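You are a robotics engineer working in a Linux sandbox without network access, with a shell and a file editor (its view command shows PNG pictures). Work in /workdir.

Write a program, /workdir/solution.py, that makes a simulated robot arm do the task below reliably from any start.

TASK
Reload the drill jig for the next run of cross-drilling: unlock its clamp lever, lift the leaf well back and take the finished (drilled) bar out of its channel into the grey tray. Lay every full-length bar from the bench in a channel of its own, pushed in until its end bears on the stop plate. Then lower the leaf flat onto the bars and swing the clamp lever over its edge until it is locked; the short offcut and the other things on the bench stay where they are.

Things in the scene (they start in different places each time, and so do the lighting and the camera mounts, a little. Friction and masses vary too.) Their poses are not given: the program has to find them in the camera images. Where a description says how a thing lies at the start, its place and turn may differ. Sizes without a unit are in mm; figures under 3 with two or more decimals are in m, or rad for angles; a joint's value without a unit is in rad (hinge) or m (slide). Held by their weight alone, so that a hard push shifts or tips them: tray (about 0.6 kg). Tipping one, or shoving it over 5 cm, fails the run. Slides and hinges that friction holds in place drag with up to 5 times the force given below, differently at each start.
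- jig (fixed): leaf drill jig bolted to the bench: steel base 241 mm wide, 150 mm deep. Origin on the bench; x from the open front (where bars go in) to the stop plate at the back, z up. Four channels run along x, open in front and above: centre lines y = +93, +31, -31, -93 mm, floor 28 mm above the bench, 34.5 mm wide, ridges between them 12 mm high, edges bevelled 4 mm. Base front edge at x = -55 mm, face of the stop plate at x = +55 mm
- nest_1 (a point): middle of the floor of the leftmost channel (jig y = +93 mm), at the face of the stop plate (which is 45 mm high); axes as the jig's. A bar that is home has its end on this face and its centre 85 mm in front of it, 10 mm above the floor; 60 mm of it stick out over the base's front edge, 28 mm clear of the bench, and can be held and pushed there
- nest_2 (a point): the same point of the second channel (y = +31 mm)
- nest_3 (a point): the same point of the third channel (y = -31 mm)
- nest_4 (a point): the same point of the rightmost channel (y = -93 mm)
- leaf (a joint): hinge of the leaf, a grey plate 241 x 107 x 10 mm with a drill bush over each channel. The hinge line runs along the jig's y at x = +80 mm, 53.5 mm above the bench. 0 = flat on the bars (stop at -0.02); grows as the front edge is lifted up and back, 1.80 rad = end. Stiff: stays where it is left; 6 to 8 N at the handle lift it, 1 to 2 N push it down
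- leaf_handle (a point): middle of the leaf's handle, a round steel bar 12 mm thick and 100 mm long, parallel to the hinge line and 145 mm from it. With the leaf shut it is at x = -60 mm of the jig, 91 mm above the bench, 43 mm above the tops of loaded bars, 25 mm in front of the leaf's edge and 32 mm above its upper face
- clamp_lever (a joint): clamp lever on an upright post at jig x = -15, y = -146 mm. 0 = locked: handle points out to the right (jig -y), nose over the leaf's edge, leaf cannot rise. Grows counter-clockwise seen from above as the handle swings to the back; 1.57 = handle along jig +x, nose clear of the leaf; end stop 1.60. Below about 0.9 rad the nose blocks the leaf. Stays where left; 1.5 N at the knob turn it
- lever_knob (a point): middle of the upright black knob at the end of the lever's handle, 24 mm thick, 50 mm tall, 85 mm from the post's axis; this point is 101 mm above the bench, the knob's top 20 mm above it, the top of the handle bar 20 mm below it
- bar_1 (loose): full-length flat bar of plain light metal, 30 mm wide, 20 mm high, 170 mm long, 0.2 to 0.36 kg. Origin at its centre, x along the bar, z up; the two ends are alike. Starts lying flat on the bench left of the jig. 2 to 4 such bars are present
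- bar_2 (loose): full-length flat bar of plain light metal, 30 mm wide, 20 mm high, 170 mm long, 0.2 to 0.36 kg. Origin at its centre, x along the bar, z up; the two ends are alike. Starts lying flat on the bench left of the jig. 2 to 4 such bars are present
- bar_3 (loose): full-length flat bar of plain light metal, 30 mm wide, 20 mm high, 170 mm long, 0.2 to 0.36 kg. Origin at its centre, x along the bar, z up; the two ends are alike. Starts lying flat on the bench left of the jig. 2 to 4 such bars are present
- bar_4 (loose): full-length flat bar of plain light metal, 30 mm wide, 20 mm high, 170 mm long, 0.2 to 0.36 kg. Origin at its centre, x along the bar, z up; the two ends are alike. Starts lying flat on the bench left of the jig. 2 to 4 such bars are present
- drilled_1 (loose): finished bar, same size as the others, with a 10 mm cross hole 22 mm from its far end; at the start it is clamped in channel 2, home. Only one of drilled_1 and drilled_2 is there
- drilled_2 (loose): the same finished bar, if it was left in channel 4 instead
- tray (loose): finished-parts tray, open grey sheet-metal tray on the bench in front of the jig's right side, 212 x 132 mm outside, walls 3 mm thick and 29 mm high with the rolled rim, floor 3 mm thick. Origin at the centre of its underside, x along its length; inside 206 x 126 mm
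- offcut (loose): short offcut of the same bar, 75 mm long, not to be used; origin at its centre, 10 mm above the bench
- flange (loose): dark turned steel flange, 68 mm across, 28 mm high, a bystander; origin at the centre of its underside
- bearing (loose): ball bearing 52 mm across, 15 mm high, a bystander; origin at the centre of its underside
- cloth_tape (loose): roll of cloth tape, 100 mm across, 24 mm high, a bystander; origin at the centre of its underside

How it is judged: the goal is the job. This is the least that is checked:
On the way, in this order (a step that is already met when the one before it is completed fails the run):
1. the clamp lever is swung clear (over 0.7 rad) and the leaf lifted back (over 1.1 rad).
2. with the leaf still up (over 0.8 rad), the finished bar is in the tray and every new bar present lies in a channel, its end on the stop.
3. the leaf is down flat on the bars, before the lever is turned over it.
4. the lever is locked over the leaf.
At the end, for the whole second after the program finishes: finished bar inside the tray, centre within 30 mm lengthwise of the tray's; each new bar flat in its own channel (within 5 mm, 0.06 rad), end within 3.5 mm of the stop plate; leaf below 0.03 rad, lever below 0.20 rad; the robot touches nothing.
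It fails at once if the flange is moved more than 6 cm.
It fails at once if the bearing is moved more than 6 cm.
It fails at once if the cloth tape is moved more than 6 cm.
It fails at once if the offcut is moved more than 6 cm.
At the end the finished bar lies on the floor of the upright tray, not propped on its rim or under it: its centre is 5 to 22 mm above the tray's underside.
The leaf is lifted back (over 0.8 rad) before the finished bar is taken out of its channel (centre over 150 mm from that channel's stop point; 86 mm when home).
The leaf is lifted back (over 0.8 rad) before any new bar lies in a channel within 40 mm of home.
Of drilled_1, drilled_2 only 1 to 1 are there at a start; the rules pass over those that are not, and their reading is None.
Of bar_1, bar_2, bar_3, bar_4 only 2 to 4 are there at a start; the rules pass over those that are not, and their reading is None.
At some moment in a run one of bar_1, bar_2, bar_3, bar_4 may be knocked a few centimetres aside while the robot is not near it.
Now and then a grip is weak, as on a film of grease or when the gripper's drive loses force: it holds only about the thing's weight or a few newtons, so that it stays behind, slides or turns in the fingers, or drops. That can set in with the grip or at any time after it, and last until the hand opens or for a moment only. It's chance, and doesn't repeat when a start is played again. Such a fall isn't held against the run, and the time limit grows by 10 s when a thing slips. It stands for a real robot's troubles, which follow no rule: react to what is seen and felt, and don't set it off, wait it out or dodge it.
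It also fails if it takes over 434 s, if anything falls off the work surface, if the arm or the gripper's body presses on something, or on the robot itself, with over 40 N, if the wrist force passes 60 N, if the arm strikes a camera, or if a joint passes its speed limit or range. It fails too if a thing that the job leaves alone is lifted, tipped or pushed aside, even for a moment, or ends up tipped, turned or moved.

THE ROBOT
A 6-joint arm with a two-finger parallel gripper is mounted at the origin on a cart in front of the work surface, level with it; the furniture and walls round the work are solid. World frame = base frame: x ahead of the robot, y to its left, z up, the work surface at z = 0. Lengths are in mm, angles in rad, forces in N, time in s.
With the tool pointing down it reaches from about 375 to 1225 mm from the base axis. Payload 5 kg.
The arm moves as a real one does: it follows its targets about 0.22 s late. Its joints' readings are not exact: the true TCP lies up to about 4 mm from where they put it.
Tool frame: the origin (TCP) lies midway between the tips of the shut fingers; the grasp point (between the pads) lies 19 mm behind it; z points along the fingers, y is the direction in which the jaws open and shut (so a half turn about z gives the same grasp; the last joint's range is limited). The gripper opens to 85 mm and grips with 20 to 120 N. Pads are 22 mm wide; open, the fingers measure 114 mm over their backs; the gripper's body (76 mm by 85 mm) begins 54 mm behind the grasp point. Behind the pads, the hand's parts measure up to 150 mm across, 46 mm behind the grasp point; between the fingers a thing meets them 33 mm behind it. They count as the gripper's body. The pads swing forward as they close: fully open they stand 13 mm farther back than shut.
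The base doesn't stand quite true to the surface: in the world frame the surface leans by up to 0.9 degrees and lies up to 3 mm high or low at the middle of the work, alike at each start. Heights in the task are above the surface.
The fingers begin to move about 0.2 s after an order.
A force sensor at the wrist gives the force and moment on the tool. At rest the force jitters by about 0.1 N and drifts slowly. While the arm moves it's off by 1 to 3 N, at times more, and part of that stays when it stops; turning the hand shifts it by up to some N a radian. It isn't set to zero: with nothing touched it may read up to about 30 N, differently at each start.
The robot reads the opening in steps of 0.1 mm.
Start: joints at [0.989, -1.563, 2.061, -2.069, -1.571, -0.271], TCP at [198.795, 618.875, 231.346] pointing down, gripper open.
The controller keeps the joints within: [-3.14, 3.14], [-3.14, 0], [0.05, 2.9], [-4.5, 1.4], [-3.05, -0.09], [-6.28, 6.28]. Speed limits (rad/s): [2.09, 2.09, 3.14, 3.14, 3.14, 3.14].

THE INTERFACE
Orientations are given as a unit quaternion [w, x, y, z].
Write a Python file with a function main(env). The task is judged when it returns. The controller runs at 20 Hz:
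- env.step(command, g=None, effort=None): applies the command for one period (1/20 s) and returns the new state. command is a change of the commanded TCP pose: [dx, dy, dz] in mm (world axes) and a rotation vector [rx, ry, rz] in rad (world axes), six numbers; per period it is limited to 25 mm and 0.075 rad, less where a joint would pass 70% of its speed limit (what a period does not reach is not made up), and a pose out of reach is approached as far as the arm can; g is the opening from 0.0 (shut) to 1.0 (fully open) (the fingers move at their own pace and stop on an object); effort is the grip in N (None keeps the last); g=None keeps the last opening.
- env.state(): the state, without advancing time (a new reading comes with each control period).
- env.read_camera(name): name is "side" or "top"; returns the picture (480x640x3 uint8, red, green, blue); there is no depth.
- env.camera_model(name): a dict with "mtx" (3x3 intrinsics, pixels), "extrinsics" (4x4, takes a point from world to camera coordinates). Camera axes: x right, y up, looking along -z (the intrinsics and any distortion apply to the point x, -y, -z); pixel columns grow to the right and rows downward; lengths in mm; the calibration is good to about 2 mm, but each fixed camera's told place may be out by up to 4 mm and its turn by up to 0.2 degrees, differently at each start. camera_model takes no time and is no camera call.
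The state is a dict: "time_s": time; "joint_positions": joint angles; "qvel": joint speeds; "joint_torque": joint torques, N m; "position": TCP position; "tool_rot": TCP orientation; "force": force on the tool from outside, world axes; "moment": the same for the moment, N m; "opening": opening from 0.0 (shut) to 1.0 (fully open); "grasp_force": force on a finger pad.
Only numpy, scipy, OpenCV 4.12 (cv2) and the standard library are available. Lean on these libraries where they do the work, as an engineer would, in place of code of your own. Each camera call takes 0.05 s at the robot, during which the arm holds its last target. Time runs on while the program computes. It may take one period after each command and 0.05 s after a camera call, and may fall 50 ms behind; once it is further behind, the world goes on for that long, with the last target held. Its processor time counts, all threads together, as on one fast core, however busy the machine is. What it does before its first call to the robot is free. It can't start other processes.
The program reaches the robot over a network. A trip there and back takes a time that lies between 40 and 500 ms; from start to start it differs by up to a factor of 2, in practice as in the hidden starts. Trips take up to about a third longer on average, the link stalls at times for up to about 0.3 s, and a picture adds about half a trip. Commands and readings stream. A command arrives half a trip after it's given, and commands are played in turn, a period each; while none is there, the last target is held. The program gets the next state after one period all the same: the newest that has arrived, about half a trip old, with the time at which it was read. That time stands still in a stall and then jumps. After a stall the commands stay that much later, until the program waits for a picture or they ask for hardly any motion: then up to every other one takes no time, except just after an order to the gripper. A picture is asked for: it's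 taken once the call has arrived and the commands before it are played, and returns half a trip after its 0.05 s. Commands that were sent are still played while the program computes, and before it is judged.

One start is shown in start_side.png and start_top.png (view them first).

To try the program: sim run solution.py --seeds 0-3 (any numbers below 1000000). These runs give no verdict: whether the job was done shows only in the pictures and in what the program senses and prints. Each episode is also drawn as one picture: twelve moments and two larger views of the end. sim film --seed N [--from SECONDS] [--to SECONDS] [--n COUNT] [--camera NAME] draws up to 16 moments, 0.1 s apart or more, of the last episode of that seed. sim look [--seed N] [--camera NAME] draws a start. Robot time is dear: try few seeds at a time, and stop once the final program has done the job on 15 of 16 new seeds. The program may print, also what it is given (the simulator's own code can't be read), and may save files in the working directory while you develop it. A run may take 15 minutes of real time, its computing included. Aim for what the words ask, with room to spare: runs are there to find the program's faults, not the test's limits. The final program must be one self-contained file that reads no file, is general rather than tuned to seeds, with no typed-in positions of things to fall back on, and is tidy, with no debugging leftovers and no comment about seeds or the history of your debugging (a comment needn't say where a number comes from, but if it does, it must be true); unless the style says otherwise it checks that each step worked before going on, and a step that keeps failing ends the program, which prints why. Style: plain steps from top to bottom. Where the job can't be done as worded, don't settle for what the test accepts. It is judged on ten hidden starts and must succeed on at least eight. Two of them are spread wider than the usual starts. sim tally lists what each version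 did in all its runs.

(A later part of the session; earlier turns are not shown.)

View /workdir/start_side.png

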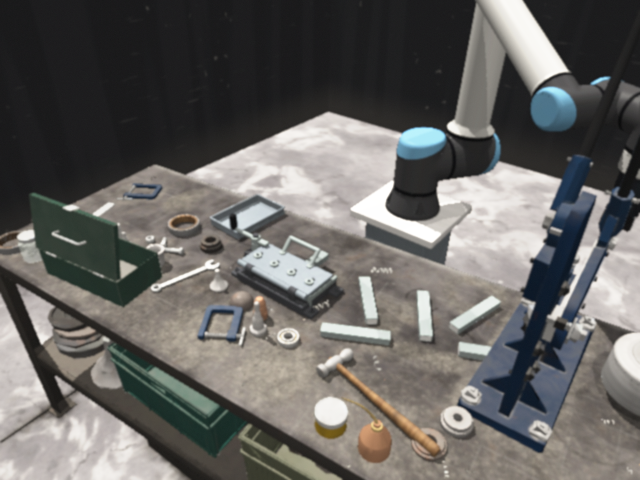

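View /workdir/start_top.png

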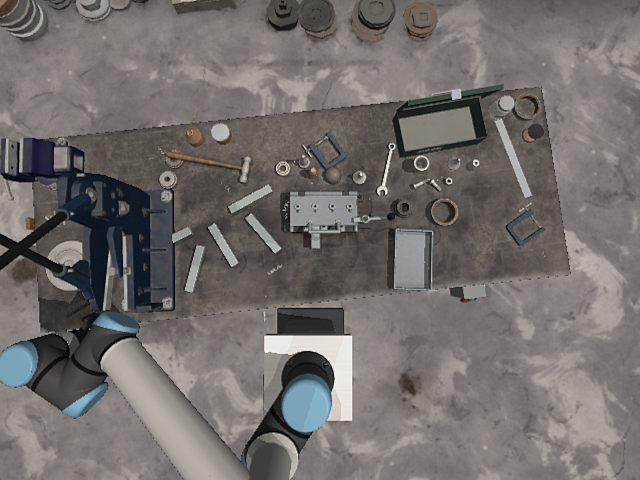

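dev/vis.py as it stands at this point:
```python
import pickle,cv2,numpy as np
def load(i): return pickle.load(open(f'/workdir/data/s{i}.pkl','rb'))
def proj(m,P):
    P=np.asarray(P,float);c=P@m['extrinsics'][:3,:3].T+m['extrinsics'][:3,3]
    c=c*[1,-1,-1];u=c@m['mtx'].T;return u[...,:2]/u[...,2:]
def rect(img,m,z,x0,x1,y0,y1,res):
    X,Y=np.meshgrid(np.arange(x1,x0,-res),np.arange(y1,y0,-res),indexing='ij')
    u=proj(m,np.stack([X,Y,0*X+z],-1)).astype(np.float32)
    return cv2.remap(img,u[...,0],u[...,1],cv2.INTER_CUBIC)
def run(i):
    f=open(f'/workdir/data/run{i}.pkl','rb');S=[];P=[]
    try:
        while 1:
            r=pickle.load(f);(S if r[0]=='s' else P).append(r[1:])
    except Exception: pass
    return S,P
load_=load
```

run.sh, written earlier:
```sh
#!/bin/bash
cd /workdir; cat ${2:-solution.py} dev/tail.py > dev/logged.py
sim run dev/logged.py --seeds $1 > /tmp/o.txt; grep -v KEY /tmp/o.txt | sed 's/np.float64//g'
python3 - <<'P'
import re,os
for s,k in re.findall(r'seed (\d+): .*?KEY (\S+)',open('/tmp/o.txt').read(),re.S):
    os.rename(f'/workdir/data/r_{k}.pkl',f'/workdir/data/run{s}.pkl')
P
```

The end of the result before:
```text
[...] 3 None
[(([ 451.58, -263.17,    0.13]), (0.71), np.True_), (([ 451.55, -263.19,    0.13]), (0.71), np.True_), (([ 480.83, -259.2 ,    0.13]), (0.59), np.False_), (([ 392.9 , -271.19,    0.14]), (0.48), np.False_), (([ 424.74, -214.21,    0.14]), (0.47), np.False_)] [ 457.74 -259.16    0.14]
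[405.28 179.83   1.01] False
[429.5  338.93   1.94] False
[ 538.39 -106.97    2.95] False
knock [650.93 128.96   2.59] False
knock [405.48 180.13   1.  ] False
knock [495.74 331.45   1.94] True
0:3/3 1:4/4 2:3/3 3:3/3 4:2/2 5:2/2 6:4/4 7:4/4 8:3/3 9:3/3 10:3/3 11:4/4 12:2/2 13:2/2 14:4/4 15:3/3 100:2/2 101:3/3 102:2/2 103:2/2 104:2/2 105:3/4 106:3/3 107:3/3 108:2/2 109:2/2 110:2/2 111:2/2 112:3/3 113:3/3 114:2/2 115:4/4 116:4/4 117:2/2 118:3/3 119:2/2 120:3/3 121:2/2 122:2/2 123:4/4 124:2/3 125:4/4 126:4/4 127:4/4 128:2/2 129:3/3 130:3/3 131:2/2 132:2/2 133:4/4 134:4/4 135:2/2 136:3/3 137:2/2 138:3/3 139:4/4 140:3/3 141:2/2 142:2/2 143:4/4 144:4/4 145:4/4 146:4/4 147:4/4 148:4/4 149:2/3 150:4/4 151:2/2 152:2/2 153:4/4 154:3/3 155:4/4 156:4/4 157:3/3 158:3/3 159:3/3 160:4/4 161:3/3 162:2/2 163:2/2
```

```bash
cd /workdir; time dev/run.sh 4-7 | grep -v "DBG \(look\|home\)"
```

```text
seed 4: ran (239.14 s, 6.84 s of it while the program computed)
  peaks (forces smoothed over 0.04 s; joint_speed as a share of its limit): {'wrist_N': 23.6, 'joint_speed': 0.52}
  printed:
    DBG shift [ 0.67 -1.86 -0.32] [578.84  27.55  -0.18] 2 41.6583
    DBG leaf 1.4377470540062207
    DBG balance 2.08 -0.006
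    DBG balance 2.2 -0.003
    DBG lay 1.1552304451342152
    DBG balance 2.8 -0.001
    DBG balance 2.56 0.012
    DBG tip 0.94 [1.36 0.58]
    DBG balance 2.56 -0.0
    DBG lay 0.6057370771726767
    DBG balance 2.1 -0.009
    DBG balance 1.55 0.013
    DBG tip 0.94 [0.67 2.01]
    DBG balance 1.65 0.011
    DBG lay 0.7078671674189181
    DBG leaf 0.07138813845836012
    DBG press False -0.7478237772928225
    DBG end {0: (0.20442098287441013), 1: (0.05239626121795027)} 0.00999999999999994
    Done: 2 bars are clamped in the jig.
seed 5: ran (225.01 s, 5.71 s of it while the program computed)
  peaks (forces smoothed over 0.04 s; joint_speed as a share of its limit): {'wrist_N': 23.0, 'joint_speed': 0.52}
  printed:
    DBG shift [-2.54 -0.37 -0.37] [570.81  34.58  -0.1 ] 2 37.425
    DBG leaf 1.4380726099091625
    DBG balance 2.91 0.001
    DBG balance 3.23 -0.003
    DBG lay 1.2412414080544671
    DBG balance 2.75 0.032
    DBG balance 2.51 0.04
    DBG tip 0.94 [1.38 0.63]
    DBG balance 3.19 0.028
    DBG lay 0.5008934002671808
    DBG balance 3.33 0.048
    DBG balance 3.26 0.042
    DBG tip 0.94 [1.24 0.2 ]
    DBG balance 2.92 0.054
    DBG lay 0.4031199549196671
    DBG leaf 0.06856995924930709
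    DBG press False -0.7507236392429775
    DBG end {0: (-0.49052345437713996), 1: (0.5464887828961764)} -5.551115123125783e-17
    Done: 2 bars are clamped in the jig.
seed 6: ran (297.53 s, 6.54 s of it while the program computed)
  peaks (forces smoothed over 0.04 s; joint_speed as a share of its limit): {'wrist_N': 21.94, 'joint_speed': 0.52}
  printed:
    DBG shift [-4.66  2.52 -0.3 ] [581.61 -20.49  -0.07] 4 37.85
    DBG leaf 1.4408306623752052
    DBG balance 1.86 -0.003
    DBG balance 1.92 -0.007
    DBG lay 1.079359910683836
    DBG balance 2.29 -0.002
    DBG balance 1.93 0.005
    DBG tip 0.94 [ 0.33 -4.94]
    DBG balance 1.82 -0.0
    DBG lay 0.9606237874126435
    DBG balance 2.47 -0.001
    DBG balance 2.08 0.014
    DBG tip 0.94 [ 4.39 -0.31]
    DBG balance 2.08 0.007
    DBG lay 0.5884475029709648
    DBG balance 3.33 -0.004
    DBG balance 3.01 0.007
    DBG tip 0.94 [4.12 0.13]
    DBG balance 3.14 0.008
    DBG lay 0.8876289985573109
    DBG balance 3.1 0.011
    DBG balance 2.78 0.004
    DBG tip 0.95 [3.38 1.62]
    DBG balance 2.82 0.001
    DBG lay 0.4767098701565047
    DBG leaf 0.07363096453183327
    DBG press False -0.7500087142250322
    DBG end {0: (1.0071722737525874), 1: (0.7845013574302726), 2: (1.234330576438083), 3: (0.7962702885095894)} 0.019999999999999934
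    Done: 4 bars are clamped in the jig.
seed 7: ran (294.55 s, 5.19 s of it while the program computed)
  peaks (forces smoothed over 0.04 s; joint_speed as a share of its limit): {'wrist_N': 25.18, 'joint_speed': 0.51}
  printed:
    DBG shift [-5.1  -1.4  -0.37] [577.42  52.16  -0.12] 4 34.25
    DBG leaf 1.4372275934239296
    DBG balance 2.84 0.005
    DBG balance 2.95 -0.001
    DBG lay 1.2828302738306228
    DBG balance 2.14 0.009
    DBG balance 2.0 0.011
    DBG tip 0.94 [ 1.04 -0.25]
    DBG balance 2.17 0.008
    DBG lay 0.38371657074738863
    DBG balance 2.22 0.013
    DBG balance 2.0 0.008
    DBG tip 0.95 [ 2.25 -0.12]
    DBG balance 2.05 0.011
    DBG lay 0.5720122905002185
    DBG balance 2.61 0.011
    DBG balance 2.23 0.002
    DBG tip 0.95 [ 0.63 -0.32]
    DBG balance 2.34 0.013
    DBG lay 0.3748170574526881
    DBG balance 2.6 0.01
    DBG balance 2.04 0.012
    DBG tip 0.95 [2.35 1.03]
    DBG balance 2.3 0.017
    DBG lay 0.6828508459784359
    DBG leaf 0.06856170831829456
    DBG press False -0.7375141888927317
    DBG end {0: (0.6163386683351177), 1: (0.5066765882757949), 2: (0.49537369838425604), 3: (0.22158503085564973)} 0.00999999999999994
    Done: 4 bars are clamped in the jig.
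seed 4 drawn, picture: /workdir/pics/film_34_4.png
seed 5 drawn, picture: /workdir/pics/film_34_5.png
seed 6 drawn, picture: /workdir/pics/film_34_6.png
seed 7 drawn, picture: /workdir/pics/film_34_7.png
4 run

real	9m50.954s
user	0m0.079s
sys	0m0.038s
```

View /workdir/pics/film_34_6.png

```bash
cd /workdir; cat > dev/prof.py <<'E'
import sys;sys.path[:0]=['dev','.']
from vis import *
S,P=run(sys.argv[1]);last=None;t0=0;fm=0
z=S[0][3]['force']
for st,c,kw,r in S:
    k='>'.join(x for x in st[1:] if x.split(':')[0] not in('retry','step','move','follow','settle','wait','rise','carry','carry_in_jig','resting_load','touch','meet','fingers','check','grip'))
    if k!=last:
        if last: print('%6.1f %4.1f F%3.0f %s'%(t0,r['time_s']-t0,fm,last))
        last=k;t0=r['time_s'];fm=0
    fm=max(fm,np.linalg.norm(r['force']-z))
E
python3 dev/prof.py 6 | awk '$2>0.9' | cut -c1-120
```

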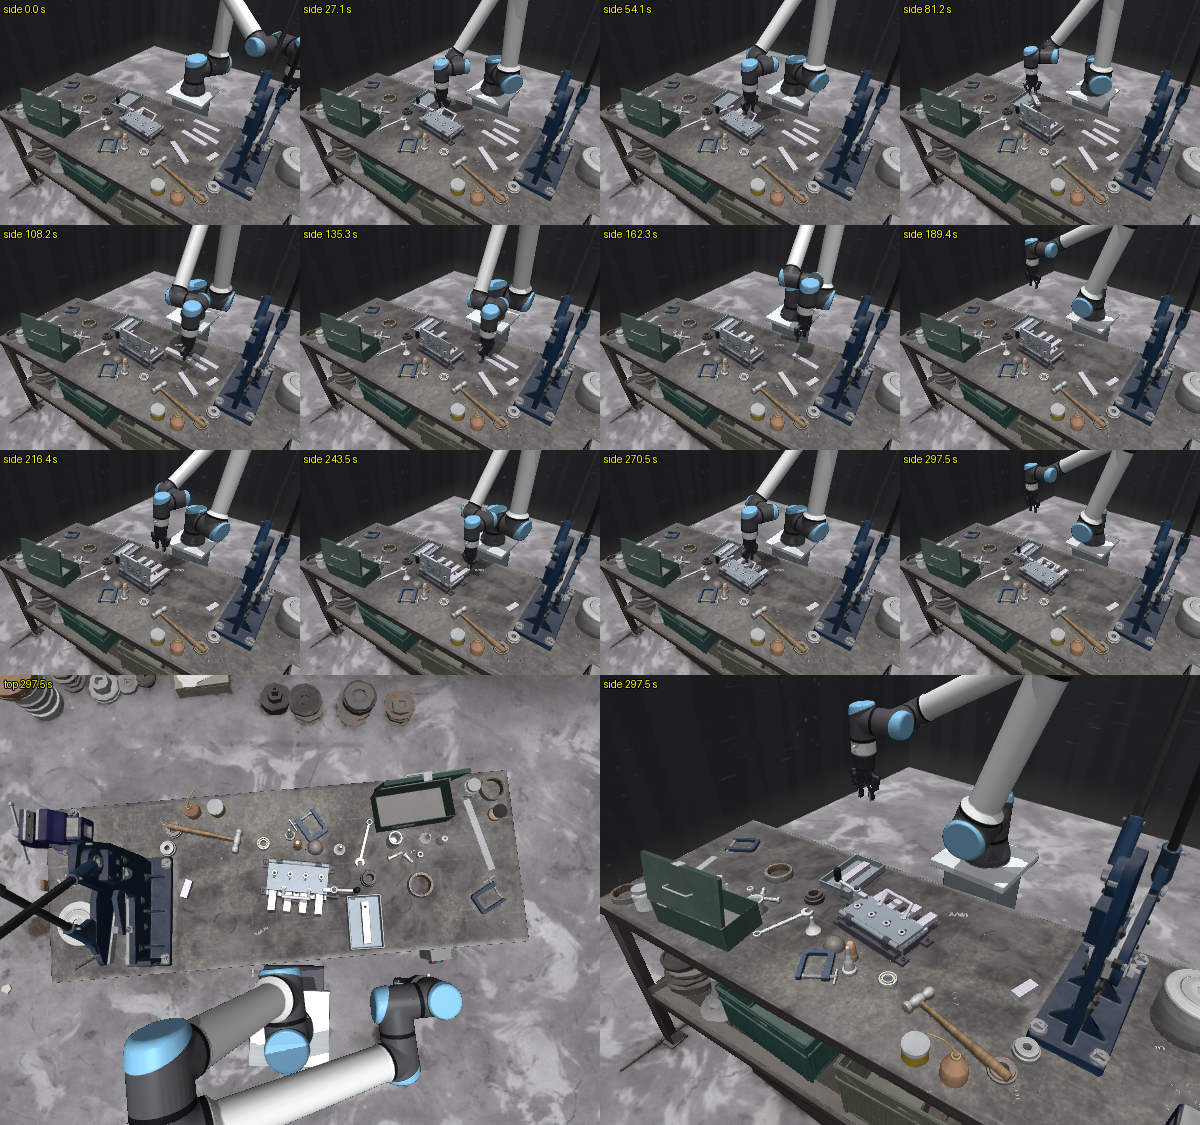

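```text
   4.3  3.3 F  4 feel_for_jig:620>travel:581
   7.5  2.0 F  3 feel_for_jig:621
   9.6  5.3 F 23 feel_for_jig:622
  14.9  1.0 F  2 feel_for_jig:624
  15.9  1.5 F  2 feel_for_jig:625
  18.1  4.9 F 14 feel_for_jig:627
  23.9  4.1 F 15 feel_for_jig:629
  28.2  1.4 F  2 feel_for_jig:634
  30.2  1.3 F  3 feel_for_jig:637
  31.6  6.3 F  6 feel_for_jig:638
  38.4  2.3 F  4 set_lever:666>swing_lever:647>travel:581
  40.7  1.7 F  3 set_lever:666>swing_lever:648
  43.0  4.4 F  8 set_lever:666>swing_lever:652
  47.4  1.2 F  8 set_lever:666>swing_lever:653
  49.9  2.4 F  4 set_leaf:727>travel:581
  52.3  3.2 F  4 set_leaf:727
  55.5  9.7 F 19 set_leaf:727>swing_leaf:687
  66.4  2.0 F 13 set_leaf:727
  68.8  2.5 F  5 unload_finished_bar:895>take:766>travel:581
  72.1  1.6 F  3 unload_finished_bar:895>take:771
  74.0  1.1 F 12 unload_finished_bar:895>take:775
  75.2  1.3 F 11 unload_finished_bar:895>take:776
  76.8  5.9 F  4 unload_finished_bar:895
  83.0  3.5 F  3 unload_finished_bar:895>lay:820
  86.5  2.6 F 14 unload_finished_bar:895>lay:821
  90.7  2.5 F  3 load_new_bars:966>look:585>travel:581
  93.7  5.2 F  5 load_new_bars:966>load_bar:902>take:766>travel:581
  98.9  1.0 F  3 load_new_bars:966>load_bar:902>take:770
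  99.9  1.9 F  3 load_new_bars:966>load_bar:902>take:771
 102.1  1.2 F 13 load_new_bars:966>load_bar:902>take:775
 103.3  2.0 F 13 load_new_bars:966>load_bar:902>take:776
 105.6  1.9 F  5 load_new_bars:966>load_bar:909
 107.6  2.9 F  4 load_new_bars:966>load_bar:910
 110.5  1.0 F  2 load_new_bars:966>load_bar:911>check_balance:799
 111.5  3.0 F  4 load_new_bars:966>load_bar:913
 114.4  1.8 F  5 load_new_bars:966>load_bar:914
 116.6  2.0 F  3 load_new_bars:966>load_bar:916>lay:820
 118.6  3.0 F  6 load_new_bars:966>load_bar:916>lay:821
 123.0  3.5 F  4 load_new_bars:966>look:585>travel:581
 126.8  3.8 F  3 load_new_bars:966>load_bar:902>take:766>travel:581
 130.6  1.0 F  2 load_new_bars:966>load_bar:902>take:770
 131.6  1.6 F  2 load_new_bars:966>load_bar:902>take:771
 133.5  1.3 F 28 load_new_bars:966>load_bar:902>take:775
 134.9  1.9 F 11 load_new_bars:966>load_bar:902>take:776
 137.1  1.1 F  4 load_new_bars:966>load_bar:909
 138.2  2.9 F  4 load_new_bars:966>load_bar:910
 142.0  2.4 F  5 load_new_bars:966>load_bar:913
 144.4  1.7 F  4 load_new_bars:966>load_bar:914
 146.4  2.1 F  3 load_new_bars:966>load_bar:916>lay:820
 148.4  3.2 F  8 load_new_bars:966>load_bar:916>lay:821
 153.0  4.1 F  4 load_new_bars:966>look:585>travel:581
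 157.5  4.2 F  3 load_new_bars:966>load_bar:902>take:766>travel:581
 161.7  1.0 F  3 load_new_bars:966>load_bar:902>take:770
 162.7  1.6 F  2 load_new_bars:966>load_bar:902>take:771
 164.7  1.2 F 18 load_new_bars:966>load_bar:902>take:775
 165.9  1.9 F 13 load_new_bars:966>load_bar:902>take:776
 168.1  1.2 F  5 load_new_bars:966>load_bar:909
 169.4  3.0 F  5 load_new_bars:966>load_bar:910
 173.2  1.8 F  4 load_new_bars:966>load_bar:913
 175.0  2.0 F  5 load_new_bars:966>load_bar:914
 177.4  2.0 F  5 load_new_bars:966>load_bar:916>lay:820
 179.3  2.9 F  6 load_new_bars:966>load_bar:916>lay:821
 183.8  4.5 F  4 load_new_bars:966>look:585>travel:581
 188.7  3.7 F  3 load_new_bars:966>load_bar:902>take:766>travel:580
 192.4  1.5 F  3 load_new_bars:966>load_bar:902>take:766>travel:581
 193.9  1.0 F  2 load_new_bars:966>load_bar:902>take:770
 194.9  1.7 F  2 load_new_bars:966>load_bar:902>take:771
 196.8  1.2 F  9 load_new_bars:966>load_bar:902>take:775
 198.0  1.9 F  9 load_new_bars:966>load_bar:902>take:776
 200.3  1.9 F  4 load_new_bars:966>load_bar:909
 202.2  2.3 F  6 load_new_bars:966>load_bar:910
 205.4  1.2 F  4 load_new_bars:966>load_bar:913
 206.6  1.8 F  6 load_new_bars:966>load_bar:914
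 208.8  2.0 F  4 load_new_bars:966>load_bar:916>lay:820
 210.8  3.0 F  7 load_new_bars:966>load_bar:916>lay:821
 215.2  3.3 F  4 load_new_bars:966>look:585>travel:581
 218.5  1.6 F  4 load_new_bars:966>push_home:923>travel:581
 221.0  1.2 F  4 load_new_bars:966>push_home:928
 222.2  1.5 F  2 load_new_bars:966>push_home:929
 223.7  2.7 F 15 load_new_bars:966>push_home:930
 227.4  1.2 F  3 load_new_bars:966>push_home:928
 228.7  1.9 F  2 load_new_bars:966>push_home:929
 230.5  2.7 F 15 load_new_bars:966>push_home:930
 234.4  1.3 F  3 load_new_bars:966>push_home:928
 235.7  1.8 F  2 load_new_bars:966>push_home:929
 237.5  2.9 F 15 load_new_bars:966>push_home:930
 241.5  1.2 F  2 load_new_bars:966>push_home:928
 242.8  2.0 F  2 load_new_bars:966>push_home:929
 244.8  3.1 F 13 load_new_bars:966>push_home:930
 248.8  3.0 F  4 load_new_bars:966>look:585>travel:581
 252.2  2.6 F  5 set_leaf:727>travel:581
 254.9  2.6 F  7 set_leaf:727
 257.5  9.6 F 16 set_leaf:727>swing_leaf:687
 267.1  1.6 F  8 set_leaf:727>swing_leaf:691
 269.2  2.0 F  8 set_leaf:727
 271.5  2.5 F  4 press_leaf_flat:734>travel:581
 274.0  1.2 F  3 press_leaf_flat:735
 275.2  3.7 F 11 press_leaf_flat:736
 278.9  3.6 F 21 press_leaf_flat:737
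 283.9  1.7 F  5 set_lever:666>swing_lever:648
 286.2  4.6 F  9 set_lever:666>swing_lever:652
 290.8  1.2 F  9 set_lever:666>swing_lever:653
```

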